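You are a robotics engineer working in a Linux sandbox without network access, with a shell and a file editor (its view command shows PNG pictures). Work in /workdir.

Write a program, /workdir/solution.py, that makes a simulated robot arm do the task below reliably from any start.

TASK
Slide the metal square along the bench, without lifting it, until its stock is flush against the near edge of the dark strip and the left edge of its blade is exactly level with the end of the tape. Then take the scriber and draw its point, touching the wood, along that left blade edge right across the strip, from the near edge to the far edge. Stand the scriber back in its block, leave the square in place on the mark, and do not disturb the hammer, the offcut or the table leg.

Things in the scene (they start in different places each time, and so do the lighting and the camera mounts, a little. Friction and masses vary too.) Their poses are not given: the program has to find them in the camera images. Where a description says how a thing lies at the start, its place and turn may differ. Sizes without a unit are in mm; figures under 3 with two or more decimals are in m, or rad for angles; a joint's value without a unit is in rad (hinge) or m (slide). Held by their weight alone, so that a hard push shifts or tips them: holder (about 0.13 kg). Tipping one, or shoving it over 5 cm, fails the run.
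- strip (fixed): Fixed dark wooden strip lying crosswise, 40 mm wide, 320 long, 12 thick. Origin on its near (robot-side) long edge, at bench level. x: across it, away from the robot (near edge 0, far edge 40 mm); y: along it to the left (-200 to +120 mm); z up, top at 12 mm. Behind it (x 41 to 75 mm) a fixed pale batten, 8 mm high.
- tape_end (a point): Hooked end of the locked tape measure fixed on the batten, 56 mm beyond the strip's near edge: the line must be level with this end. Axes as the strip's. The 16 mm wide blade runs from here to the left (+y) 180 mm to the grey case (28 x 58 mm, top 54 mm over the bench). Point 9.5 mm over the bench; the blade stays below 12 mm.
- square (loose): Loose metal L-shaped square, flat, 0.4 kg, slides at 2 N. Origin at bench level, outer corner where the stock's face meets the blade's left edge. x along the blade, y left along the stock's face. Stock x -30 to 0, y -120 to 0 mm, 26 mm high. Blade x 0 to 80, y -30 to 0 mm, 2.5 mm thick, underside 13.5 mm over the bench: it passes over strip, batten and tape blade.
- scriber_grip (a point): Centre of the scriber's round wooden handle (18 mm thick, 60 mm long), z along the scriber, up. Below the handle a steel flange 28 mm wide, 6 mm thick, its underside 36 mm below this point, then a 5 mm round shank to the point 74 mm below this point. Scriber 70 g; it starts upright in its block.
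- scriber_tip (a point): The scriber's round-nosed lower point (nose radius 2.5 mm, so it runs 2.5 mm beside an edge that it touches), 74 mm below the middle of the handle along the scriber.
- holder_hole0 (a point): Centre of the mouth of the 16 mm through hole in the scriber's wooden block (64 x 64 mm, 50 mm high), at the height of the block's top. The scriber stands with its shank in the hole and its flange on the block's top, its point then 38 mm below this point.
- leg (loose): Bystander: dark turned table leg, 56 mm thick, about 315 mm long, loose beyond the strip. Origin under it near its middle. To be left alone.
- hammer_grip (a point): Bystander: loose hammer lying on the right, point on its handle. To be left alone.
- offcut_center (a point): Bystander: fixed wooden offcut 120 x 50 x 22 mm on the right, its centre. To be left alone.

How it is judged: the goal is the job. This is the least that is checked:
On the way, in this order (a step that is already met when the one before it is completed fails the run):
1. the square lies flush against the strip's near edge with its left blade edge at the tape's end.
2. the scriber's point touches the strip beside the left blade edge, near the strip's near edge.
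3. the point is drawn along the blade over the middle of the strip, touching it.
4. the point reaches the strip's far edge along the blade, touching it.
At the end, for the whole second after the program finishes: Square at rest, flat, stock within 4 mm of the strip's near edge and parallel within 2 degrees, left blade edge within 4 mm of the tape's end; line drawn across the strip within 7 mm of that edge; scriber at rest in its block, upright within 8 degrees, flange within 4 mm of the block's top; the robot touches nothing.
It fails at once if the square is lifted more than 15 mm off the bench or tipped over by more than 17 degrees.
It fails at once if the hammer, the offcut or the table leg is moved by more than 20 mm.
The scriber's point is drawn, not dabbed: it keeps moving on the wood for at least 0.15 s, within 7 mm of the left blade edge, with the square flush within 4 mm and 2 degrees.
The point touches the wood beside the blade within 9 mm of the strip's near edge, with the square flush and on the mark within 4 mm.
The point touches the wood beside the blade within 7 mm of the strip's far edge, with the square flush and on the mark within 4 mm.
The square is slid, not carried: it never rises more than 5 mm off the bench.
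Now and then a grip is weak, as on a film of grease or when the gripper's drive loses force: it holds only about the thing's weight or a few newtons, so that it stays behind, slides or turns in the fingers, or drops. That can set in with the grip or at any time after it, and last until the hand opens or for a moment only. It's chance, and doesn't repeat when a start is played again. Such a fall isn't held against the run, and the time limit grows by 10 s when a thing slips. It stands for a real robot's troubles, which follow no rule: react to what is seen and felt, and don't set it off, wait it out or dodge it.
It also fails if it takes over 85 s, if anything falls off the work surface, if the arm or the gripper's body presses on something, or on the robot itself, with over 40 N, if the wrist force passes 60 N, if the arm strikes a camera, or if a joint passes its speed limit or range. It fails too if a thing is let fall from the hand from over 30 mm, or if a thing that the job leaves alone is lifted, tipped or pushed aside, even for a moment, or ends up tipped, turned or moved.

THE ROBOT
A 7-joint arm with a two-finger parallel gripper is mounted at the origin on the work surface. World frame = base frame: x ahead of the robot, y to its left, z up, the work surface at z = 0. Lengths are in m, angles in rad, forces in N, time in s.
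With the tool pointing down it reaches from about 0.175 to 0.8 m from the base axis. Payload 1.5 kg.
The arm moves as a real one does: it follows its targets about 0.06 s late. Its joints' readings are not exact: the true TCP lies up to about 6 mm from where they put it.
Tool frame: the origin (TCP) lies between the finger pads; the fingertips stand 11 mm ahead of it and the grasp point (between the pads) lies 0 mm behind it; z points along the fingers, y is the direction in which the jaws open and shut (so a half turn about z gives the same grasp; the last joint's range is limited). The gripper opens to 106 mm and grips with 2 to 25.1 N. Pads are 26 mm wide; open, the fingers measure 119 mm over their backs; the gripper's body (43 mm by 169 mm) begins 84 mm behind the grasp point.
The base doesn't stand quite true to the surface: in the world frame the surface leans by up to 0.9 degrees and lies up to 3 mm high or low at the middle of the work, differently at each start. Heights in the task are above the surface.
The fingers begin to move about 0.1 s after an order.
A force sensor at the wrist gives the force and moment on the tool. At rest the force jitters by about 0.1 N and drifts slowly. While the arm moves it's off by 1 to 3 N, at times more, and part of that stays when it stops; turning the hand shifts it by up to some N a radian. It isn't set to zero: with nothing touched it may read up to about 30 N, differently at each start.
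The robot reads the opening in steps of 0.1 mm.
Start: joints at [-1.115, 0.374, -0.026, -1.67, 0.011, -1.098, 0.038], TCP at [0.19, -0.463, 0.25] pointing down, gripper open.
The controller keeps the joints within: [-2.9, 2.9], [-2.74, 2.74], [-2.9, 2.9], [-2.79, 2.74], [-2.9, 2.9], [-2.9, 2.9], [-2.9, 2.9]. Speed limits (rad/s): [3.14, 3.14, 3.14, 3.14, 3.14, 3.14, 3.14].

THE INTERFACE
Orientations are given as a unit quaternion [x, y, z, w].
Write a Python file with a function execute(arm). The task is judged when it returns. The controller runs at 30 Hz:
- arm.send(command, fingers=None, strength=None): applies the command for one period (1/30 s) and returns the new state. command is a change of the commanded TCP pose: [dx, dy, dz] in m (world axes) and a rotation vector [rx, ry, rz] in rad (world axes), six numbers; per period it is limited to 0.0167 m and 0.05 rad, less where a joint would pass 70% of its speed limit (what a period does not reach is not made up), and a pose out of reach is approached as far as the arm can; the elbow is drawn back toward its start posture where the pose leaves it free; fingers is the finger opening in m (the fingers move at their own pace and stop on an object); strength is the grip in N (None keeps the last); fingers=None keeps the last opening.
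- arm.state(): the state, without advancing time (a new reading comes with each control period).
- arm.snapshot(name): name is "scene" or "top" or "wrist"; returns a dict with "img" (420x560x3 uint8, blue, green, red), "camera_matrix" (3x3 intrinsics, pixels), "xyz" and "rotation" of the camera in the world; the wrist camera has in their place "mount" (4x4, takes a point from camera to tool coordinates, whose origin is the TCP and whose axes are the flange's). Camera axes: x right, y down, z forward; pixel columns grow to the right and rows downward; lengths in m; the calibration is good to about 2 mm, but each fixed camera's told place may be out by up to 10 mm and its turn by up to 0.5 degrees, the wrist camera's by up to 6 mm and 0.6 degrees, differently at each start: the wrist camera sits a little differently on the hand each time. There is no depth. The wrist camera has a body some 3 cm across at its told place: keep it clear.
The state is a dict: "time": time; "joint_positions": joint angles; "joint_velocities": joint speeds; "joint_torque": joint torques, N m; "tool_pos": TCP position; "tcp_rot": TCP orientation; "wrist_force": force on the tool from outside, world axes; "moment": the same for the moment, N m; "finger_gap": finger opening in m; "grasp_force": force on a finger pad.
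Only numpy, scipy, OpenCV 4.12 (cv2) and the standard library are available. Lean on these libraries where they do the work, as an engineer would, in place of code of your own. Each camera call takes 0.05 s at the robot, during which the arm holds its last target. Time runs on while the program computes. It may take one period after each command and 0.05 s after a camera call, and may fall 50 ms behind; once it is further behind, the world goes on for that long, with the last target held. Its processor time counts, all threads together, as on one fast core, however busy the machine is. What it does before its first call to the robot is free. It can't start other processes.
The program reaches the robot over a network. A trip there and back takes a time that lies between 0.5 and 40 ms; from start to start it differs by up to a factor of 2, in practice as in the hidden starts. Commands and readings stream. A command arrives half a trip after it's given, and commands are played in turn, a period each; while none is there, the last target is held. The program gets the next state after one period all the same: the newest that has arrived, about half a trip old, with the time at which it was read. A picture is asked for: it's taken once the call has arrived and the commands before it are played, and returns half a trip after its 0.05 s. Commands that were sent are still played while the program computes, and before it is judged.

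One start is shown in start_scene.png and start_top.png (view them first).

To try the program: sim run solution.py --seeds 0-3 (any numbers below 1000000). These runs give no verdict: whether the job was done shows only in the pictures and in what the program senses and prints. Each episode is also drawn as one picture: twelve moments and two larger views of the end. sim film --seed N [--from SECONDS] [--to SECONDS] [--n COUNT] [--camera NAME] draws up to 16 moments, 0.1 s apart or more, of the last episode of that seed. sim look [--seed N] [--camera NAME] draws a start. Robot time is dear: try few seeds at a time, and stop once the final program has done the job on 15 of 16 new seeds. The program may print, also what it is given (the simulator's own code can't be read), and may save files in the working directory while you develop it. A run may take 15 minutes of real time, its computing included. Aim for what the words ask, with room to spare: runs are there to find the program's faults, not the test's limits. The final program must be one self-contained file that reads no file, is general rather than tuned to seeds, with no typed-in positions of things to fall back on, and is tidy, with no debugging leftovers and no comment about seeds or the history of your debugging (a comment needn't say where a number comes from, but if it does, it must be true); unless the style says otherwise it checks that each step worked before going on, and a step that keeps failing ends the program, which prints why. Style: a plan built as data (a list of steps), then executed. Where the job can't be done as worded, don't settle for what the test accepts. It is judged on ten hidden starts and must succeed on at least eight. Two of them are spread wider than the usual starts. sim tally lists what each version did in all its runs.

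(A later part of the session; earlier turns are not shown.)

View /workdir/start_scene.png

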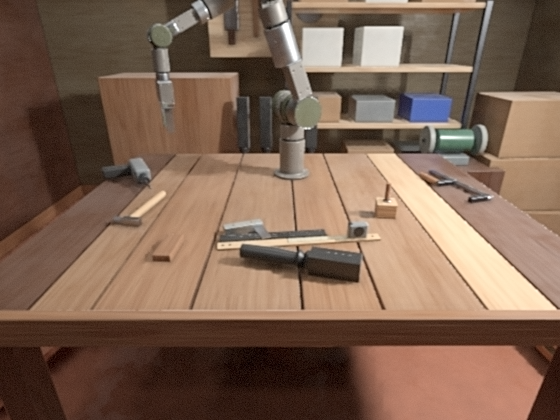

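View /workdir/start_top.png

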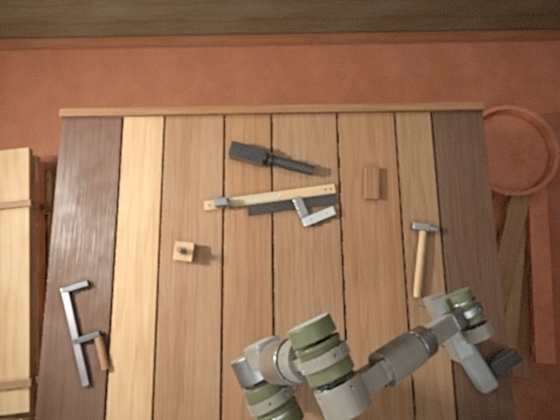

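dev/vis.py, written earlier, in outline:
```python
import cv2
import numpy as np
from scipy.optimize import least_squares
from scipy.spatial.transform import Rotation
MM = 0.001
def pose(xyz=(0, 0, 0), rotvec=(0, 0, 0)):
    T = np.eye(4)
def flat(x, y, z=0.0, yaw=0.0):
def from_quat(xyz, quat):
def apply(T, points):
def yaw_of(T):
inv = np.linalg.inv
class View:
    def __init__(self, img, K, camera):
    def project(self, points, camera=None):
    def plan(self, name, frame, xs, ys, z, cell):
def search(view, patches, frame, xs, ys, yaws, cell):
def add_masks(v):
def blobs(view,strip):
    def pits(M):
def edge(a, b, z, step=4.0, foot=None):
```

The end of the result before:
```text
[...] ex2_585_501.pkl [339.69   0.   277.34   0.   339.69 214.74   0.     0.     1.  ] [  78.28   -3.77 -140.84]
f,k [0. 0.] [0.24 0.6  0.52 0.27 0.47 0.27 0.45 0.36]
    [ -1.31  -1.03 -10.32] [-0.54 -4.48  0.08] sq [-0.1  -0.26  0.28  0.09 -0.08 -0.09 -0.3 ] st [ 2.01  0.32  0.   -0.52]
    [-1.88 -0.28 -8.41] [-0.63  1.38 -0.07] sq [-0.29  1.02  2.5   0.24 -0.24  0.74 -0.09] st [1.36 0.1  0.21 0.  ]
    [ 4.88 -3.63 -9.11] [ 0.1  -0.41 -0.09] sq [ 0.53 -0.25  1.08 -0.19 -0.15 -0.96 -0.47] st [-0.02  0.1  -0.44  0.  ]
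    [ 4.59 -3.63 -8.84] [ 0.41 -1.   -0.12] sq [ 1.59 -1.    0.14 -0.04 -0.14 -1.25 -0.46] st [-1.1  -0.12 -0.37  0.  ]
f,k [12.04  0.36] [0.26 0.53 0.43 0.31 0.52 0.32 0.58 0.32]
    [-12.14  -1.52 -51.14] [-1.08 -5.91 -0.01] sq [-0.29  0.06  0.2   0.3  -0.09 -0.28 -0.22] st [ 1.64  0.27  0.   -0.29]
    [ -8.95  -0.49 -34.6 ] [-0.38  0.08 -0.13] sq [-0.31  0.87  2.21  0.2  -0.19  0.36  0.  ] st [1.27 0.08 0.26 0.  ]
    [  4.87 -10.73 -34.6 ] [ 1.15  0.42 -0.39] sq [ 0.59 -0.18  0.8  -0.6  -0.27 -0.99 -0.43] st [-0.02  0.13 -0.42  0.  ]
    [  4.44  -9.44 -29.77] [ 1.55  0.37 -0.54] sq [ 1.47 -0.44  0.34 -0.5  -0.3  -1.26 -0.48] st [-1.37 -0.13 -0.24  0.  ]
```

```bash
cd /workdir/dev; python3 -c "
import pickle,cv2,glob
rows=[]
for f in sorted(glob.glob('ex2_*.pkl')):
    o=pickle.load(open(f,'rb'));im=[w['img'] for w,s in o['views']]
    z=lambda i:cv2.resize(i,None,fx=4,fy=4,interpolation=cv2.INTER_NEAREST)
    rows+=[cv2.hconcat([z(im[2][90:240,190:400]),z(im[4][110:260,235:500])])]
cv2.imwrite('/tmp/z.png',cv2.vconcat(rows))
"
```

View /tmp/z.png

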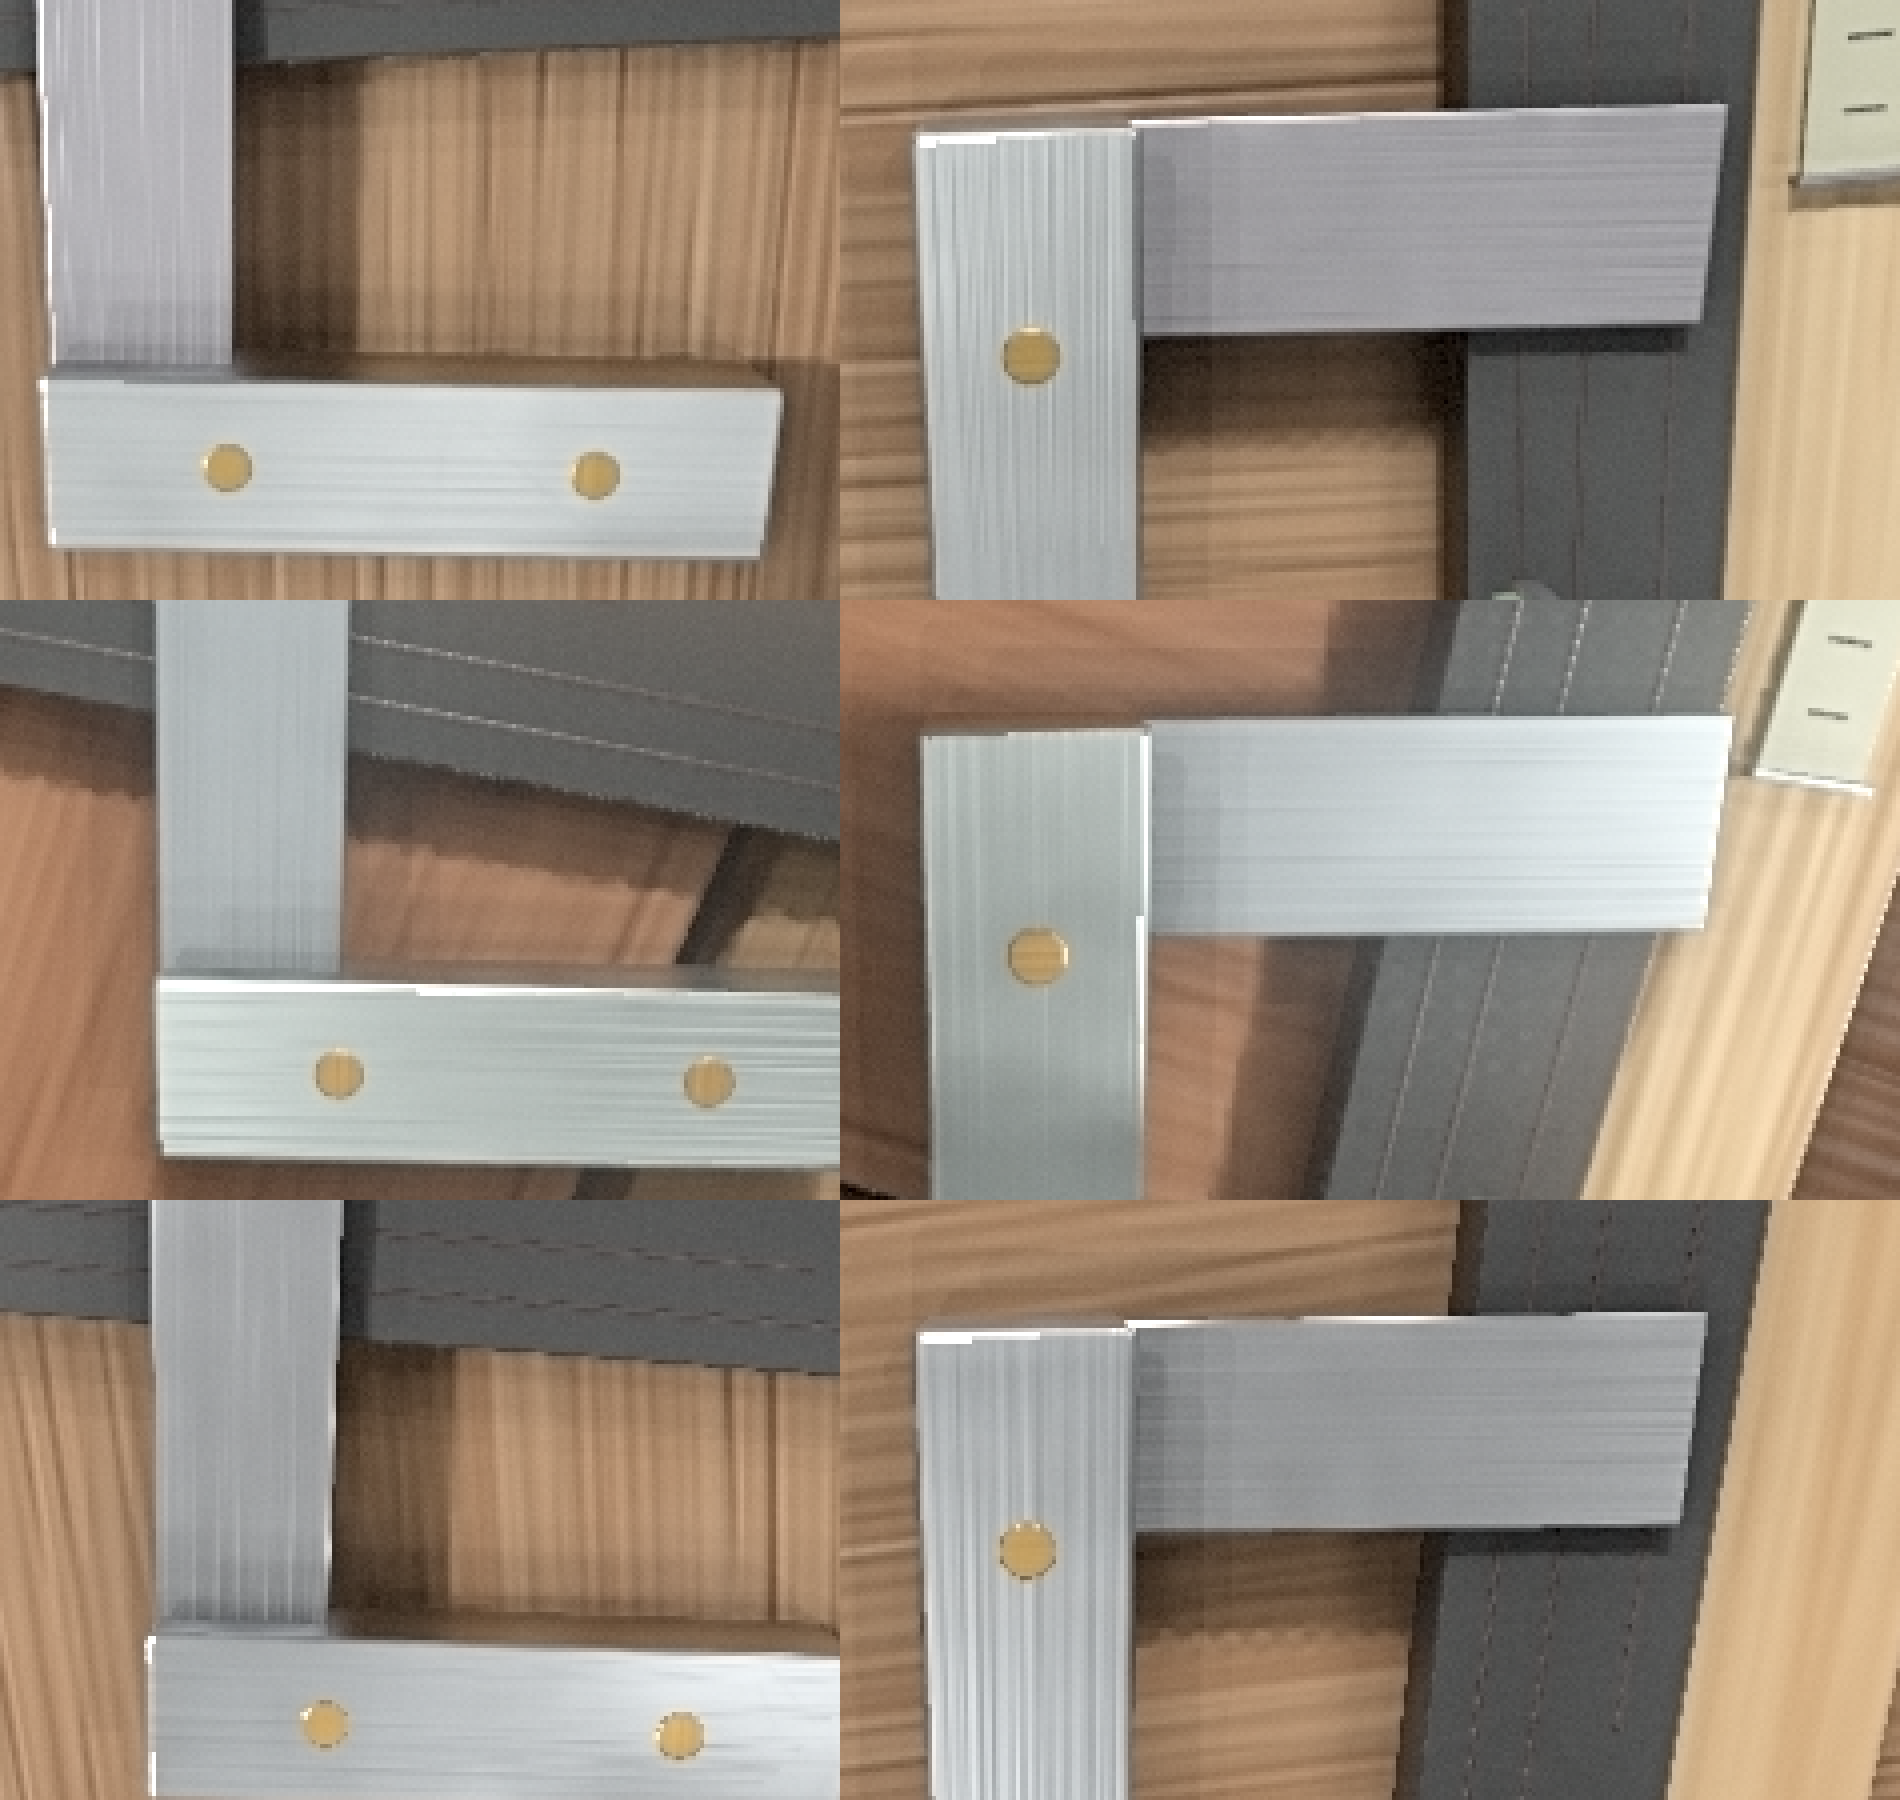

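```bash
cd /workdir/dev; cat > t4.py <<'E'
from vis import *
import pickle,glob,sys
np.set_printoptions(precision=2,suppress=True,linewidth=200)
ba=pickle.load(open('ba.pk','rb'))
rows=[]
for f in sorted(glob.glob('ex2_*.pkl')):
  o=pickle.load(open(f,'rb'));w,st=o['views'][0]
  m=ba[f,1e-6,1e-6][0];r=[]
  for side in (1,-1):
    # plane of the pad's face: rows z, cols x
    F=np.array([[0,1,0,0],[0,0,1,side*.053],[1,0,0,0],[0,0,0,1.]])
    v=View(w['img'],w['camera_matrix'],m)
    P=v.plan(w['img'],F,(-.05,.02),(-.025,.025),0,.000125)
    for x in(-13,0,13): P[::4,int((x+25)*8)]=(0,0,255)
    for z in(-40,-30,0,11): P[int((z+50)*8),::4]=(0,0,255)
    r.append(P)
  rows.append(cv2.hconcat(r))
cv2.imwrite('/tmp/z.png',cv2.vconcat(rows))
E
python3 t4.py
```

View /tmp/z.png

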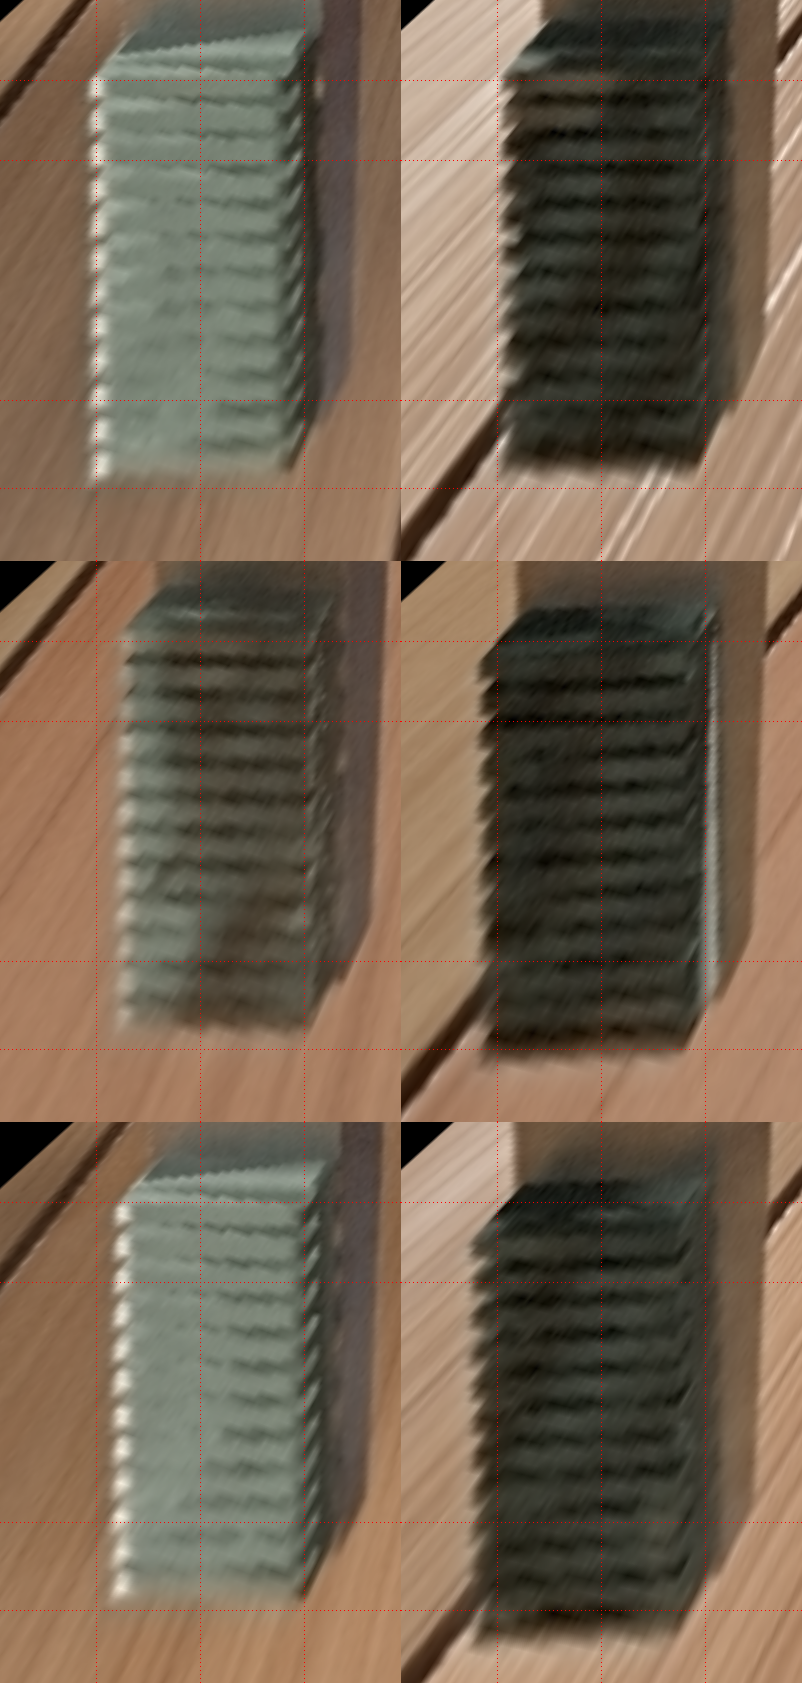

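```bash
cd /workdir; cat > solution.py <<'E'
"""Set a try square to a tape's end and scribe a line along its blade.

The top camera finds things roughly, the wrist camera measures them, and heights are felt.
Poses are 4x4 matrices in metres; the shapes of things are written in millimetres.
The job is the list PLAN at the end of the file.
"""
from collections import Counter, namedtuple

import cv2
import numpy as np
from numpy.linalg import inv, norm
from scipy.optimize import least_squares
from scipy.spatial.transform import Rotation

cv2.setNumThreads(1)

MM = 0.001
RATE = 30
UP = np.array([0.0, 0.0, 1.0])
FINGERTIP = 11 * MM         # ahead of the TCP
STRIP_TOP = 12 * MM
STRIP_WIDTH = 40 * MM
STOCK_TOP = 26 * MM
STOCK_WIDTH = 30 * MM
HANDLE_WIDTH = 18 * MM
BLOCK_TOP = 50 * MM
# Along the scriber, from its point.
FLANGE_BOTTOM, FLANGE_TOP, HANDLE_TOP = 38 * MM, 44 * MM, 104 * MM
GRIP_HEIGHT = 66 * MM
LINE_OFFSET = 3.3 * MM      # nose radius and a little air, so that the square is not pushed


class Failed(Exception):
    """A step did not work."""


# ---------------------------------------------------------------- geometry

def pose(xyz=(0, 0, 0), rotvec=(0, 0, 0)):
    T = np.eye(4)
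    T[:3, :3] = cv2.Rodrigues(np.array(rotvec, float))[0]
    T[:3, 3] = xyz
    return T


def flat(x=0.0, y=0.0, z=0.0, yaw=0.0):
    return pose((x, y, z), (0, 0, yaw))


def from_quat(xyz, quat):
    return pose(xyz, Rotation.from_quat(quat).as_rotvec())


def apply(T, points):
    return np.asarray(points, float) @ T[:3, :3].T + T[:3, 3]


def yaw_of(T):
    return np.arctan2(T[1, 0], T[0, 0])


def turn_between(A, B):
    return Rotation.from_matrix(B[:3, :3] @ A[:3, :3].T).as_rotvec()


def at_height(T, z):
    return flat(z=z - T[2, 3]) @ T


def box(xs, ys, zs):
    return np.array([(x, y, z) for x in xs for y in ys for z in zs]) * MM


DOWN = pose(rotvec=(np.pi, 0, 0))


# ---------------------------------------------------------------- shapes

def edge(a, b, count=20):
    """Rows of point and tangent from a to b; seen from the camera, the body is on the left."""
    a, b = np.array(a, float), np.array(b, float)
    return np.c_[np.linspace(a, b, count) * MM, np.tile((b - a) / norm(b - a), (count, 1))]


def arc(radius, z, angles):
    c, s = np.cos(angles), np.sin(angles)
    return np.c_[radius * c, radius * s, z + 0 * c, -s, c, 0 * c]


# An outline has more of `channel` inside than outside if sign is 1, and less if it is -1.
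Outline = namedtuple("Outline", "channel sign contrast samples")

# The stock's edges are bevelled, so its top looks a little smaller than it is.
SQUARE_OUTLINE = Outline("metal", 1, 0.06, np.vstack([
    edge((-29.6, -3, 26), (-29.6, -117, 26), 24), edge((-27, -119.6, 26), (-3, -119.6, 26), 8),
    edge((-0.4, -117, 26), (-0.4, -34, 26), 18), edge((-3, -0.4, 26), (-27, -0.4, 26), 8),
    edge((6, -30, 16), (77, -30, 16), 24), edge((80, -27, 16), (80, -3, 16), 8),
    edge((77, 0, 16), (6, 0, 16), 24)]))
STRIP_OUTLINE = Outline("warm", -1, 0.08, np.vstack([
    edge((0, 116, 12), (0, -196, 12), 60), edge((4, -200, 12), (36, -200, 12), 8),
    edge((40, -196, 12), (40, 116, 12), 60), edge((36, 120, 12), (4, 120, 12), 8)]))
FLANGE_OUTLINE = Outline("warm", -1, 0.06, arc(14 * MM, FLANGE_TOP, np.radians(np.arange(-120, 121, 5))))

# Patches for the rough search: channel, weight, x range, y range, height.
STRIP_PATCHES = [
    ("dark", 1.0, 0, 40, -200, 120, 12), ("light", 1.0, 42, 75, -200, 120, 12),
    ("dark", -0.5, -25, 0, -200, 120, 12), ("dark", -0.5, 42, 75, -200, 120, 12),
    ("dark", -0.15, 0, 40, 120, 150, 12), ("dark", -0.15, 0, 40, -230, -200, 12)]
SQUARE_PATCHES = [
    ("steel", 1.0, -30, 0, -120, 0, 26), ("steel", 0.5, 0, 80, -30, 0, 16),
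    ("steel", -0.4, -45, -30, -120, 0, 26), ("steel", -0.3, 0, 15, -120, -30, 26),
    ("steel", -0.3, -30, 80, 0, 15, 16), ("steel", -0.2, 0, 80, -45, -30, 16),
    ("steel", -0.1, -30, 0, -135, -120, 26)]


def pad_outline(gap):
    """The edges of the finger pads that stand against the bench, in the tool frame."""
    y = gap / MM / 2
    return Outline("warm", -1, 0.08, np.vstack([
        edge((-13, y, 8), (-13, y, -38)), edge((10, y, 11), (-10, y, 11)),
        edge((-13, -y, -38), (-13, -y, 8)), edge((-10, -y, 11), (10, -y, 11))]))


# ---------------------------------------------------------------- vision

class View:
    """A picture, its colour channels and the pose of the camera that took it."""

    def __init__(self, shot, camera):
        self.K, self.camera = np.asarray(shot["camera_matrix"]), camera
        b, g, r = cv2.split(shot["img"].astype(np.float32))
        total = b + g + r + 30
        light, warm = total / 765, 3 * (r - b) / total
        grey = np.clip((0.36 - warm) / 0.18, 0, 1)
        self.channels = {
            "light": light, "warm": warm, "green": 3 * (g - r) / total, "metal": (2 * b - r) / 255,
            "dark": grey * np.clip((0.58 - light) / 0.14, 0, 1),
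            "steel": grey * np.clip((light - 0.44) / 0.14, 0, 1),
            "clear": np.ones_like(light)}

    def project(self, points):
        p = apply(inv(self.camera), points) @ self.K.T
        return p[..., :2] / p[..., 2:]

    def hide(self, points):
        """Marks the picture of a convex body as showing nothing behind it."""
        hull = cv2.convexHull(np.round(self.project(points)).astype(np.int32))
        cv2.fillConvexPoly(self.channels["clear"], hull, 0)

    def sample(self, channel, pixels):
        return cv2.remap(self.channels[channel], pixels.astype(np.float32), None, cv2.INTER_LINEAR)

    def plan(self, channel, frame, xs, ys, z, cell):
        """A channel as it lies on the plane z of a frame: rows along x, columns along y."""
        grid = np.array([[0, cell, xs[0]], [cell, 0, ys[0]], [0, 0, z], [0, 0, 1]])
        H = self.K @ (inv(self.camera) @ frame)[:3] @ grid
        size = (round((ys[1] - ys[0]) / cell) + 1, round((xs[1] - xs[0]) / cell) + 1)
        return cv2.warpPerspective(self.channels[channel], H, size,
                                   flags=cv2.INTER_LINEAR | cv2.WARP_INVERSE_MAP)


def search(view, patches, centre, half, degrees, cell):
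    """The best score and pose of a pattern of patches within +-half (x, y) of a pose."""
    half = np.array(half)
    spans = np.array([p[2:6] for p in patches]).reshape(-1, 2, 2) * MM
    low, high = spans.min((0, 2)), spans.max((0, 2))
    corners = np.round((spans - low[:, None]) / cell + 0.49).astype(int)
    nx, ny = (2 * half / cell).astype(int) + 1
    xs, ys = zip(low - half, high + half + 2 * cell)
    best = (-np.inf, None)
    for yaw in np.radians(degrees):
        frame = centre @ flat(yaw=yaw)
        sums = {(c, z): cv2.integral(view.plan(c, frame, xs, ys, z * MM, cell), sdepth=cv2.CV_32F)
                for c, z in {(p[0], p[6]) for p in patches}}
        score = np.zeros((nx, ny), np.float32)
        for patch, ((i0, i1), (j0, j1)) in zip(patches, corners):
            rows = sums[patch[0], patch[6]][i1:i1 + nx] - sums[patch[0], patch[6]][i0:i0 + nx]
            score += (rows[:, j1:j1 + ny] - rows[:, j0:j0 + ny]) * np.float32(patch[1] / (i1 - i0) / (j1 - j0))
        _, top, _, (j, i) = cv2.minMaxLoc(score)
        if top > best[0]:
            best = (top, frame @ flat(i * cell - half[0], j * cell - half[1]))
    return best


def find_edges(view, outline, T, reach):
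    """Looks across an outline for its edges: model points, pixels, normals, and the number in sight."""
    points, tangents = outline.samples[:, :3], outline.samples[:, 3:]
    pixels = view.project(apply(T, points))
    along = view.project(apply(T, points + MM * tangents)) - pixels
    along /= norm(along, axis=1, keepdims=True)
    normals = np.c_[-along[:, 1], along[:, 0]]
    steps = np.arange(-reach - 1.5, reach + 1.6, 0.5)
    lines = pixels[:, None] + steps[:, None] * normals[:, None]
    in_sight = view.sample("clear", lines).min(1) > 0.99
    profile = sum(view.sample(outline.channel, lines + s * along[:, None]) for s in (-1, 0, 1)) / 3
    drop = outline.sign * (profile[:, :-4] - profile[:, 4:])
    k = np.argmax(drop[:, 1:-1], 1) + 1
    a, b, c = (drop[np.arange(len(k)), k + i] for i in (-1, 0, 1))
    offset = steps[k + 2] + 0.25 * (a - c) / np.minimum(a - 2 * b + c, -1e-6)
    ok = in_sight & (b > outline.contrast) & (b >= a) & (b >= c)
    return points[ok], (pixels + offset[:, None] * normals)[ok], normals[ok], in_sight.sum()


def fit(view, outline, guess, sigma, what, reaches=(7, 3)):
    """Fits a pose to an outline. sigma: how far the guess may be out in x, y, z and about them."""
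    sigma = np.array(sigma, float)
    free = np.flatnonzero(sigma)

    def place(x):
        change = np.zeros(6)
        change[free] = x * sigma[free]
        return guess @ pose(change[:3], change[3:])

    x = np.zeros(len(free))
    for reach in reaches:
        points, pixels, normals, in_sight = find_edges(view, outline, place(x), reach)
        if len(points) < 15:
            raise Failed(f"{what} is not in sight")

        def misses(x):
            return np.sum((view.project(apply(place(x), points)) - pixels) * normals, 1)

        x = least_squares(lambda x: np.r_[misses(x), x], x, loss="soft_l1", f_scale=reach / 5,
                          ftol=1e-3, max_nfev=12).x
    if np.sum(abs(misses(x)) < 1.8) < 0.5 * in_sight:
        raise Failed(f"{what} does not match the picture")
    return place(x)


def find_blocks(view, strip):
    """Places left of the strip's middle that show a small dark grey spot amid pale wood, best first."""
    cell, xs, ys = 3 * MM, (0.15, 0.8), (-0.1, 0.7)
    light, warm = (view.plan(c, np.eye(4), xs, ys, BLOCK_TOP + 6 * MM, cell) for c in ("light", "warm"))
    bars = []
    for angle in np.arange(8) * np.pi / 8:
        dx, dy = round(8 * np.cos(angle)), round(8 * np.sin(angle))
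        bars.append(cv2.line(np.zeros((17, 17), np.uint8), (8 - dx, 8 - dy), (8 + dx, 8 + dy), 1))

    def pits(image):
        filled = np.min([cv2.morphologyEx(image, cv2.MORPH_CLOSE, bar) for bar in bars], 0)
        return cv2.GaussianBlur(filled - image, (0, 0), 2)

    radius = np.hypot(*np.mgrid[-10:11, -10:11])
    ring = ((radius > 6.5) & (radius < 10)).astype(np.float32)
    wood = np.clip((warm - 0.2) / 0.12, 0, 1) * np.clip((light - 0.35) / 0.25, 0, 1)
    score = np.sqrt(np.maximum(pits(light) * pits(warm), 0)) * cv2.filter2D(wood, -1, ring / ring.sum()) ** 2
    i, j = np.indices(score.shape)
    places = np.dstack([xs[0] + cell * i, ys[0] + cell * j, 0 * i])
    x, y, _ = np.moveaxis(apply(inv(strip), places), 2, 0)
    score[(y < 0.12) | ((x > 0.02) & (x < 0.1) & (y < 0.34))] = 0
    found = []
    for _ in range(3):
        _, _, _, (j, i) = cv2.minMaxLoc(score)
        found.append(places[i, j])
        cv2.circle(score, (j, i), 15, 0, -1)
    return found


def tape_profile(view, channel, strip, xs, ys):
    """Positions along the strip, and a channel's mean across the tape there (nan where hidden)."""
    cell = 0.5 * MM
    values, clear = (view.plan(c, strip, xs, ys, 9.5 * MM, cell) for c in (channel, "clear"))
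    clear = clear > 0.99
    count = clear.sum(0)
    mean = np.where(count >= 3, (values * clear).sum(0) / np.maximum(count, 1), np.nan)
    return ys[0] + cell * np.arange(len(mean)), mean


def find_tape_end(view, strip):
    """Where along the strip the tape's colour gives way to the batten's; None if that is hidden."""
    y, green = tape_profile(view, "green", strip, (50 * MM, 63 * MM), (-0.15, 0.14))
    y, green = y[~np.isnan(green)], green[~np.isnan(green)]
    if len(y) < 100:
        raise Failed("the tape is not in sight")
    k = np.argmin(np.cumsum(green - green.mean())[:-1])
    if np.median(green[k + 1:]) - np.median(green[:k + 1]) < 0.04:
        raise Failed("the tape cannot be told from the batten")
    hidden = np.ptp(y[max(k - 4, 0):k + 5]) > 8 * MM
    return None if hidden else y[k] + MM


def read_tape(view, strip, end):
    """Refines the tape's end on its ticks, which stand every 10 mm from it."""
    y, light = tape_profile(view, "light", strip, (54 * MM, 58 * MM), (end + 5 * MM, end + 45 * MM))
    ticks = np.nan_to_num((np.roll(light, 4) + np.roll(light, -4)) / 2 - light)[4:-4]
    weight = np.maximum(ticks, 0) ** 2
    phase = np.sum(weight * np.exp(2j * np.pi * (y[4:-4] - end) / (10 * MM)))
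    if ticks.max() < 0.02 or abs(phase) < 0.6 * weight.sum():
        return end
    return end + np.angle(phase) / (2 * np.pi) * 10 * MM


def find_flange(view, guess, half):
    """The pose of an upright scriber's point, within +-half of a guess at the right height."""
    cell, margin = 1 * MM, 20 * MM
    span = (-half - margin, half + margin)
    warm = view.plan("warm", guess, span, span, FLANGE_TOP, cell)
    x, y = np.mgrid[-20:21, -20:21]
    radius = np.hypot(x, y)
    front = x > -0.4 * radius
    rim, around = front & (radius > 10) & (radius < 13.5), front & (radius > 16) & (radius < 20)
    pattern = (around / around.sum() - rim / rim.sum()).astype(np.float32)
    _, contrast, _, (j, i) = cv2.minMaxLoc(cv2.matchTemplate(warm, pattern, cv2.TM_CCORR))
    if contrast < 0.15:
        raise Failed("the scriber's flange is not in sight")
    rough = guess @ flat(i * cell - half, j * cell - half)
    return fit(view, FLANGE_OUTLINE, rough, (3 * MM, 3 * MM, 0, 0, 0, 0), "the scriber's flange", (3, 2))


# ---------------------------------------------------------------- the hand

class Hand:
    """Smooth, force-guarded moves of the TCP, and pictures from the wrist."""

    def __init__(self, arm):
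        self.arm = arm
        self.mount = None
        self.state = arm.state()
        self.goal = self.pose

    @property
    def pose(self):
        return from_quat(self.state["tool_pos"], self.state["tcp_rot"])

    @property
    def force(self):
        return np.array(self.state["wrist_force"])

    @property
    def gap(self):
        return self.state["finger_gap"]

    def send(self, target, **grip):
        change = np.r_[target[:3, 3] - self.goal[:3, 3], turn_between(self.goal, target)]
        self.state = self.arm.send(change, **grip)
        self.goal = target

    def rest(self, periods=7):
        """Holds still, and returns the force at the end of that."""
        forces = []
        for _ in range(periods):
            self.send(self.goal)
            forces.append(self.force)
        return np.mean(forces[-3:], 0)

    def path(self, target, speed):
        """Poses from the present goal to a target, one per period, easing in and out."""
        start = self.goal
        shift, turn = target[:3, 3] - start[:3, 3], turn_between(start, target)
        seconds = max(1.5 * norm(shift) / speed, 1.5 * norm(turn) / 1.3,
                      np.sqrt(6 * norm(shift) / 1.5), np.sqrt(6 * norm(turn) / 5), 0.15)
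        for u in np.linspace(0, 1, int(seconds * RATE) + 2)[1:]:
            u = u * u * (3 - 2 * u)
            step = pose(rotvec=u * turn) @ start
            step[:3, 3] = start[:3, 3] + u * shift
            yield step

    def move(self, target, speed=0.4, limit=18.0, **grip):
        """Moves to a pose; backs off and fails if it meets more than `limit` newtons."""
        zero, passed = self.force, [self.goal]
        for step in self.path(target, speed):
            self.send(step, **grip)
            passed.append(step)
            if norm(self.force - zero) > limit:
                for back in passed[-2:-9:-1]:
                    self.send(back)
                raise Failed("the hand met something on its way")

    def rise(self, z, **options):
        if self.goal[2, 3] < z:
            self.move(at_height(self.goal, z), **options)

    def probe(self, direction, reach, force, speed=0.012):
        """Creeps along a direction until pushed back; the pose there, or None if nothing was met."""
        zero = self.rest(5)
        felt = 0
        for _ in range(int(reach / speed * RATE) + 1):
            self.send(pose(direction * speed / RATE) @ self.goal)
            felt = felt + 1 if (zero - self.force) @ direction > force else 0
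            if felt == 2:
                return self.pose
        return None

    def fingers(self, gap, strength=None):
        """Sets the opening and waits until the fingers have stopped."""
        gaps = []
        while len(gaps) < 7 or (np.ptp(gaps[-3:]) > 0.15 * MM and len(gaps) < 60):
            self.send(self.goal, fingers=gap, strength=strength)
            gaps.append(self.gap)

    def look(self, free=True):
        """A wrist picture at rest. A hand that is free of load takes its measured pose as its goal."""
        self.rest()
        shot = self.arm.snapshot("wrist")
        self.state = self.arm.state()
        if free:
            self.goal = self.pose
        if self.mount is None:
            return View(shot, self.pose @ shot["mount"])
        view = View(shot, self.pose @ self.mount)
        inner = self.gap / MM / 2 - 1
        for side in (-1, 1):
            tip = box((-15, 15), (side * inner, side * (inner + 10)), (12,))
            root = box((-18, 18), (side * inner, side * (inner + 22)), (-84,))
            view.hide(apply(self.pose, np.vstack([tip, root])))
        return view


# ---------------------------------------------------------------- the job

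class Job:
    """What is known of the bench, and the steps that work on it."""

    def __init__(self, arm):
        self.arm, self.hand = arm, Hand(arm)
        self.strip = self.square = None     # poses at bench level
        self.mark = None                    # the tape's end, along the strip
        self.blocks = []                    # where the scriber's block may be
        self.home = None                    # the scriber's point as it stands in its block
        self.held = None                    # the scriber's point in the tool frame

    # -- measuring

    def over_stock(self, fingertips):
        return self.square @ flat(-STOCK_WIDTH / 2, -62 * MM, fingertips + FINGERTIP, np.pi / 2) @ DOWN

    def measure_square(self, view, half=25 * MM, height_error=0.0):
        score, rough = search(view, SQUARE_PATCHES, self.square, (half, half), range(-9, 10, 3), 2 * MM)
        if score < 0.4:
            raise Failed("the square is not where it was expected")
        self.square = fit(view, SQUARE_OUTLINE, rough, (5 * MM, 5 * MM, height_error, 0, 0, 0.05), "the square")

    def measure_strip_and_tape(self, view):
        view.hide(apply(self.square, box((-1, 81), (-31, 1), (13, 16))))
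        view.hide(apply(self.square, box((-31, 1), (-121, 1), (0, 26))))
        self.strip = fit(view, STRIP_OUTLINE, self.strip, (5 * MM, 0, 0, 0, 0, 0.05), "the strip")
        end = find_tape_end(view, self.strip) if self.mark is None else self.mark
        if end is not None:
            self.mark = read_tape(view, self.strip, end)

    def square_error(self):
        """The stock's gap to the strip, the blade's miss of the mark, and the square's turn."""
        T = inv(self.strip) @ self.square
        error = -apply(T, (0, -60 * MM, 0))[0], T[1, 3] - self.mark, yaw_of(T)
        print("ERR", np.round(np.array(error) * (1000, 1000, 57.3), 2), round(self.mark * 1000, 1))
        return error

    # -- the square

    def survey(self):
        shot = self.arm.snapshot("top")
        view = View(shot, from_quat(shot["xyz"], shot["rotation"]))
        score, self.strip = search(view, STRIP_PATCHES, flat(0.55), (0.27, 0.3), range(-39, 40, 3), 5 * MM)
        if score < 0.8:
            raise Failed("no strip in the top picture")
        score, self.square = search(view, SQUARE_PATCHES, self.strip @ flat(-0.06, -0.03), (0.1, 0.22),
                                    range(-44, 45, 4), 3 * MM)
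        if score < 0.6:
            raise Failed("no square in the top picture")
        self.blocks = find_blocks(view, self.strip)

    def calibrate(self):
        view, tool = self.hand.look(), self.hand.pose
        seen = fit(view, pad_outline(self.hand.gap), tool, (4 * MM,) * 3 + (0.005,) * 3,
                   "the finger pads", (18, 8, 3))
        self.hand.mount = inv(seen) @ view.camera
        print("mount", (inv(tool) @ seen)[:3, 3] * 1000, np.degrees(turn_between(tool, seen)))

    def inspect(self):
        self.hand.move(self.strip @ flat(-0.03, -0.02, 0.19) @ DOWN)
        view = self.hand.look()
        before = self.square
        self.measure_square(view, 40 * MM, 6 * MM)
        self.strip = pose(self.square[:3, 3] - before[:3, 3]) @ self.strip
        _, self.strip = search(view, STRIP_PATCHES, self.strip, (0.02, 0.02), range(-4, 5), 2 * MM)
        self.mark = None
        self.measure_strip_and_tape(view)
        print("mark", self.mark, "z", self.square[2, 3])

    def feel_stock(self):
        self.hand.move(self.over_stock(STOCK_TOP + 30 * MM), fingers=8 * MM)
        self.measure_square(self.hand.look(), height_error=4 * MM)
        self.hand.move(self.over_stock(STOCK_TOP + 6 * MM), speed=0.1, limit=8)
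        touch = self.hand.probe(-UP, 14 * MM, 1.8)
        self.hand.move(flat(z=9 * MM) @ self.hand.goal)
        if touch is None:
            raise Failed("the top of the stock was not felt")
        level = touch[2, 3] - FINGERTIP - STOCK_TOP
        print("level", level, self.square[2, 3])
        self.square, self.strip = at_height(self.square, level), at_height(self.strip, level)

    def grip_stock(self):
        self.hand.fingers(STOCK_WIDTH + 20 * MM, 20)
        self.hand.rise(self.square[2, 3] + STOCK_TOP + FINGERTIP + 7 * MM)
        view = self.hand.look()
        self.measure_square(view, 60 * MM)
        self.measure_strip_and_tape(view)
        self.hand.move(self.over_stock(STOCK_TOP + 7 * MM))
        self.hand.move(self.over_stock(STRIP_TOP + 4.5 * MM), speed=0.06, limit=8)
        self.unloaded = self.hand.rest(4)
        self.hand.fingers(0.0, 15)
        if abs(self.hand.gap - STOCK_WIDTH) > 3 * MM:
            raise Failed("the fingers did not close on the stock")

    def slide(self, target):
        """Slides the gripped square to a pose, leaning on it so that it follows the bench."""
        hand = self.hand
        sink, most = 0.0, 1.0 * MM + 0.025 * norm(target[:2, 3] - self.square[:2, 3])
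        for step in hand.path(target @ inv(self.square) @ hand.goal, 0.07):
            load = hand.force - self.unloaded
            if norm(load) > 25:
                raise Failed("the square is stuck")
            sink = np.clip(sink + 0.02 * MM * (2.5 - load[2]), -most, most)
            hand.send(flat(z=-sink) @ step)
        self.square = flat(z=-sink) @ target
        self.strip = flat(z=-sink) @ self.strip

    def slide_square(self):
        target = None
        for _ in range(5):
            view = self.hand.look(free=False)
            self.measure_square(view, 25 * MM if target is None else 60 * MM)
            self.measure_strip_and_tape(view)
            if target is not None and norm(target[:2, 3] - self.square[:2, 3]) > 4 * MM:
                raise Failed("the square slipped in the fingers")
            if self.mark is None:
                along = (inv(self.strip) @ self.square)[1, 3] - 35 * MM
            else:
                gap, miss, turn = self.square_error()
                if gap < 4 * MM and abs(miss) < 0.5 * MM and abs(turn) < np.radians(1):
                    return
                along = self.mark
            target = self.strip @ flat(-2 * MM, along)
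            self.slide(target)
        raise Failed("the square does not settle on the mark")

    def seat_square(self):
        """Pushes the stock home with one finger, which leaves it free to turn flush."""
        hand = self.hand
        hand.fingers(STOCK_WIDTH + 5 * MM, 25)
        start = hand.goal
        touch = hand.probe(self.strip[:3, 0], 12 * MM, 5.0, speed=0.009)
        hand.move(start, fingers=STOCK_WIDTH + 14 * MM)
        hand.move(self.over_stock(STOCK_TOP + 10 * MM))
        view = hand.look()
        self.measure_square(view)
        self.measure_strip_and_tape(view)
        gap, miss, turn = self.square_error()
        if touch is None or abs(gap) > 2 * MM or abs(miss) > 1.2 * MM or abs(turn) > np.radians(1.2):
            raise Failed("the square is not flush on the mark")

    # -- the scriber

    def over_point(self, point, height):
        """The hand, turned as the strip is, with its TCP a height above a point."""
        return flat(*point[:2, 3], point[2, 3] + height, yaw_of(self.strip)) @ DOWN

    def find_scriber(self):
        hand = self.hand
        self.blocks = self.blocks[1:] + self.blocks[:1]
        x, y, _ = self.blocks[-1]
        guess = flat(x, y, self.strip[2, 3] + BLOCK_TOP - FLANGE_BOTTOM, yaw_of(self.strip))
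        hand.rise(self.strip[2, 3] + 0.13)
        hand.move(self.over_point(guess, 0.16), fingers=60 * MM)
        self.home = find_flange(hand.look(), guess, 50 * MM)

    def feel_scriber(self):
        hand = self.hand
        hand.move(self.over_point(self.home, HANDLE_TOP + FINGERTIP + 12 * MM), fingers=2 * MM)
        touch = hand.probe(-UP, 26 * MM, 1.5, speed=0.014)
        hand.move(flat(z=7 * MM) @ hand.goal)
        if touch is None:
            raise Failed("the top of the scriber was not felt")
        print("scriber z", touch[2, 3] - FINGERTIP - HANDLE_TOP, self.home[2, 3])
        self.home = at_height(self.home, touch[2, 3] - FINGERTIP - HANDLE_TOP)

    def grip_scriber(self):
        hand = self.hand
        hand.fingers(50 * MM, 20)
        self.home = find_flange(hand.look(), self.home, 15 * MM)
        hand.move(self.over_point(self.home, GRIP_HEIGHT), speed=0.1, limit=6)
        self.home = find_flange(hand.look(), self.home, 8 * MM)
        hand.move(self.over_point(self.home, GRIP_HEIGHT))
        hand.fingers(0.0, 25)
        if abs(hand.gap - HANDLE_WIDTH) > 3 * MM:
            raise Failed("the fingers did not close on the scriber")
        self.held = inv(hand.pose) @ self.home
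        hand.look()

    def lift_scriber(self):
        hand = self.hand
        hand.move(flat(z=58 * MM) @ hand.goal, speed=0.15)
        seen = find_flange(hand.look(), hand.pose @ self.held, 8 * MM)
        print("held", self.held[:3, 3] * 1000, (inv(hand.pose) @ seen)[:3, 3] * 1000)
        self.held = inv(hand.pose) @ seen

    def point_at(self, frame, x, y, z):
        return frame @ flat(x, y, z) @ inv(self.held)

    def draw(self):
        hand = self.hand
        hand.move(self.point_at(self.square, 0, 12 * MM, 70 * MM))
        hand.move(self.point_at(self.square, 0, 8 * MM, 24 * MM), speed=0.2)
        view = hand.look()
        view.hide(apply(hand.pose @ self.held, box((-16, 16), (-16, 16), (36, 104))))
        self.measure_square(view)
        self.measure_strip_and_tape(view)
        self.square_error()
        line = self.square @ flat(-apply(inv(self.strip), self.square[:3, 3])[0], LINE_OFFSET, STRIP_TOP)
        hand.move(self.point_at(line, 2 * MM, 0, 7 * MM))
        hand.look()
        hand.move(self.point_at(line, 2 * MM, 0, 3 * MM))
        zero = hand.rest(5)
        touch = hand.probe(-UP, 7 * MM, 1.0, speed=0.005)
        if touch is None:
            raise Failed("the point did not meet the strip")
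        print("touch", (inv(line) @ touch @ self.held)[:3, 3] * 1000)
        sink, loads = 0.0, []
        for step in hand.path(pose(line[:3, 0] * (STRIP_WIDTH - 3 * MM)) @ hand.goal, 0.022):
            loads.append(hand.force - zero)
            sink += 0.02 * MM * (2.5 - loads[-1][2])
            hand.send(flat(z=-sink) @ step)
        hand.look(free=False)
        print("end", (inv(line) @ hand.pose @ self.held)[:3, 3] * 1000)
        print(np.round((np.array(loads) @ line[:3, :3])[::3].T, 1))
        hand.move(flat(z=58 * MM) @ hand.goal, speed=0.2)

    def stand_scriber(self):
        hand = self.hand
        hand.move(self.point_at(self.home, -30 * MM, 0, 58 * MM))
        hand.look()
        hand.move(self.point_at(self.home, 0, 0, 48 * MM))
        seen = find_flange(hand.look(), hand.pose @ self.held, 8 * MM)
        print("held", self.held[:3, 3] * 1000, (inv(hand.pose) @ seen)[:3, 3] * 1000)
        hand.move(self.point_at(self.home, 0, 0, 4 * MM), speed=0.05, limit=5)
        touch = hand.probe(-UP, 10 * MM, 1.5, speed=0.008)
        print("down", (inv(self.home) @ touch @ self.held)[:3, 3] * 1000)
        hand.fingers(50 * MM)
        hand.move(self.over_point(self.home, 0.14), speed=0.2)
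        seen = find_flange(hand.look(), self.home, 15 * MM)
        print("stood", (inv(self.home) @ seen)[:3, 3] * 1000)


Step = namedtuple("Step", "name action retry_from")

PLAN = [
    Step("survey the bench", Job.survey, "survey the bench"),
    Step("calibrate the wrist camera", Job.calibrate, "calibrate the wrist camera"),
    Step("inspect the work", Job.inspect, "inspect the work"),
    Step("feel the stock", Job.feel_stock, "inspect the work"),
    Step("grip the stock", Job.grip_stock, "grip the stock"),
    Step("slide the square", Job.slide_square, "grip the stock"),
    Step("seat the square", Job.seat_square, "grip the stock"),
    Step("find the scriber", Job.find_scriber, "find the scriber"),
    Step("feel the scriber", Job.feel_scriber, "find the scriber"),
    Step("grip the scriber", Job.grip_scriber, "grip the scriber"),
    Step("lift the scriber", Job.lift_scriber, None),
    Step("draw the line", Job.draw, None),
    Step("stand the scriber back", Job.stand_scriber, None),
]
TRIES = 3


def execute(arm):
    job, failures = Job(arm), Counter()
    names = [step.name for step in PLAN]
    index = 0
    while index < len(PLAN):
        step = PLAN[index]
        try:
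            step.action(job)
            print(f"{job.hand.state['time']:5.1f} s  {step.name}: done")
            index += 1
        except Failed as why:
            print(f"{job.hand.state['time']:5.1f} s  {step.name}: {why}")
            failures[step.name] += 1
            if failures[step.name] == TRIES or step.retry_from is None:
                print(f"Giving up: could not {step.name}.")
                return
            index = names.index(step.retry_from)
E
cat > dev/rec.py <<'E'


import pickle as _pk, os as _os, traceback as _tb
np.set_printoptions(precision=2, suppress=True, linewidth=220)
class _Rec:
    def __init__(s, arm): s.arm=arm; s.log=[]; s.shots=[]
    def state(s): return s.arm.state()
    def send(s, c, fingers=None, strength=None):
        st=s.arm.send(c, fingers=fingers, strength=strength); s.log.append((st,np.array(c),fingers,strength)); return st
    def snapshot(s, n):
        w=s.arm.snapshot(n); s.shots.append((n,w,s.arm.state())); return w
_execute=execute
def execute(arm):
    r=_Rec(arm)
    try: _execute(r)
    except Exception: print(_tb.format_exc())
    k=0
    while True:
        try: f=open('/workdir/dev/logs/%03d.pkl'%k,'xb'); break
        except FileExistsError: k+=1
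    _pk.dump(dict(log=r.log,shots=r.shots),f); f.close(); print('log',k)
E
mkdir -p dev/logs
cat > dev/t5.py <<'E'
import sys;sys.path.insert(0,'/workdir')
from solution import *
import pickle,glob,time
np.set_printoptions(precision=2,suppress=True,linewidth=200)
for f in sorted(glob.glob('ex2_*.pkl')):
  o=pickle.load(open(f,'rb'));print(f)
  for i in (0,1,7,8,9):
    w,st=o['views'][i];v=View(w,w['mount']);t=time.process_time()
    try:
      T=fit(v,pad_outline(st['finger_gap']),np.eye(4),(4*MM,)*3+(.005,)*3,'pads',(18,8,3));print(T[:3,3]*1e3,np.degrees(turn_between(np.eye(4),T)),round(time.process_time()-t,3))
      if i==0:M=inv(T)@w['mount']
    except Failed as e:print(e)
  lvl=o['touch']['tool_pos'][2]-.037
  class A:
    def state(s):return st
  j=Job(A());j.square=at_height(o['Q2'],lvl);j.strip=j.square@inv(o['Q'])@o['S']
  for i in (1,2,3,4,6):
    w,st=o['views'][i];v=View(w,from_quat(st['tool_pos'],st['tcp_rot'])@M);t=time.process_time()
    j.measure_square(v,height_error=.005);z=j.square[2,3]-lvl;j.square=at_height(j.square,lvl)
    j.measure_square(v)
    if i==1:_,j.strip=search(v,STRIP_PATCHES,j.strip,(.02,.02),range(-4,5),2*MM)
    j.measure_strip_and_tape(v)
    try:e=find_tape_end(v,j.strip)
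    except Failed as x:e=x
    print(j.square[:2,3]*1e3,round(z*1e3,1),e,round(time.process_time()-t,3),end=' ');j.square_error()
  for i in (7,8,9):
    w,st=o['views'][i];tool=from_quat(st['tool_pos'],st['tcp_rot']);v=View(w,tool@M)
    try:print(find_flange(v,flat(o['b'][1],o['b'][2],lvl+.012,yaw_of(tool)),.05)[:3,3]*1e3)
    except Failed as e:print(e)
E
cd dev; python3 t5.py
```

```text
ex2_565_549.pkl
[ 1.27 -0.19 -4.14] [ 0.18 -0.05  0.24] 0.012
[2.82 2.52 3.85] [-0.1   0.06  2.18] 0.013
[ 2.56 -1.44  0.72] [ 0.96 -0.08 -2.32] 0.012
[ 3.04  2.2  -0.96] [-1.08 -0.04  1.58] 0.012
[ 2.41  0.42 -5.86] [ 0.19 -0.1  -0.23] 0.012
[513.23 -71.79] -3.5 -0.026499999999999996 0.028 ERR [48.61 18.6  -3.58] -27.7
[513.55 -72.54] -3.6 -0.026499999999999996 0.021 ERR [48.27 17.93 -3.4 ] -27.9
[515.39 -72.89] -2.9 -0.027999999999999997 0.021 ERR [47.94 18.58 -3.84] -28.8
Traceback (most recent call last):
  File "/workdir/dev/t5.py", line 22, in <module>
    j.measure_strip_and_tape(v)
    ~~~~~~~~~~~~~~~~~~~~~~~~^^^
  File "/workdir/solution.py", line 436, in measure_strip_and_tape
    self.strip = fit(view, STRIP_OUTLINE, self.strip, (5 * MM, 0, 0, 0, 0, 0.05), "the strip")
                 ~~~^^^^^^^^^^^^^^^^^^^^^^^^^^^^^^^^^^^^^^^^^^^^^^^^^^^^^^^^^^^^^^^^^^^^^^^^^^
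  File "/workdir/solution.py", line 226, in fit
    raise Failed(f"{what} does not match the picture")
solution.Failed: the strip does not match the picture
```

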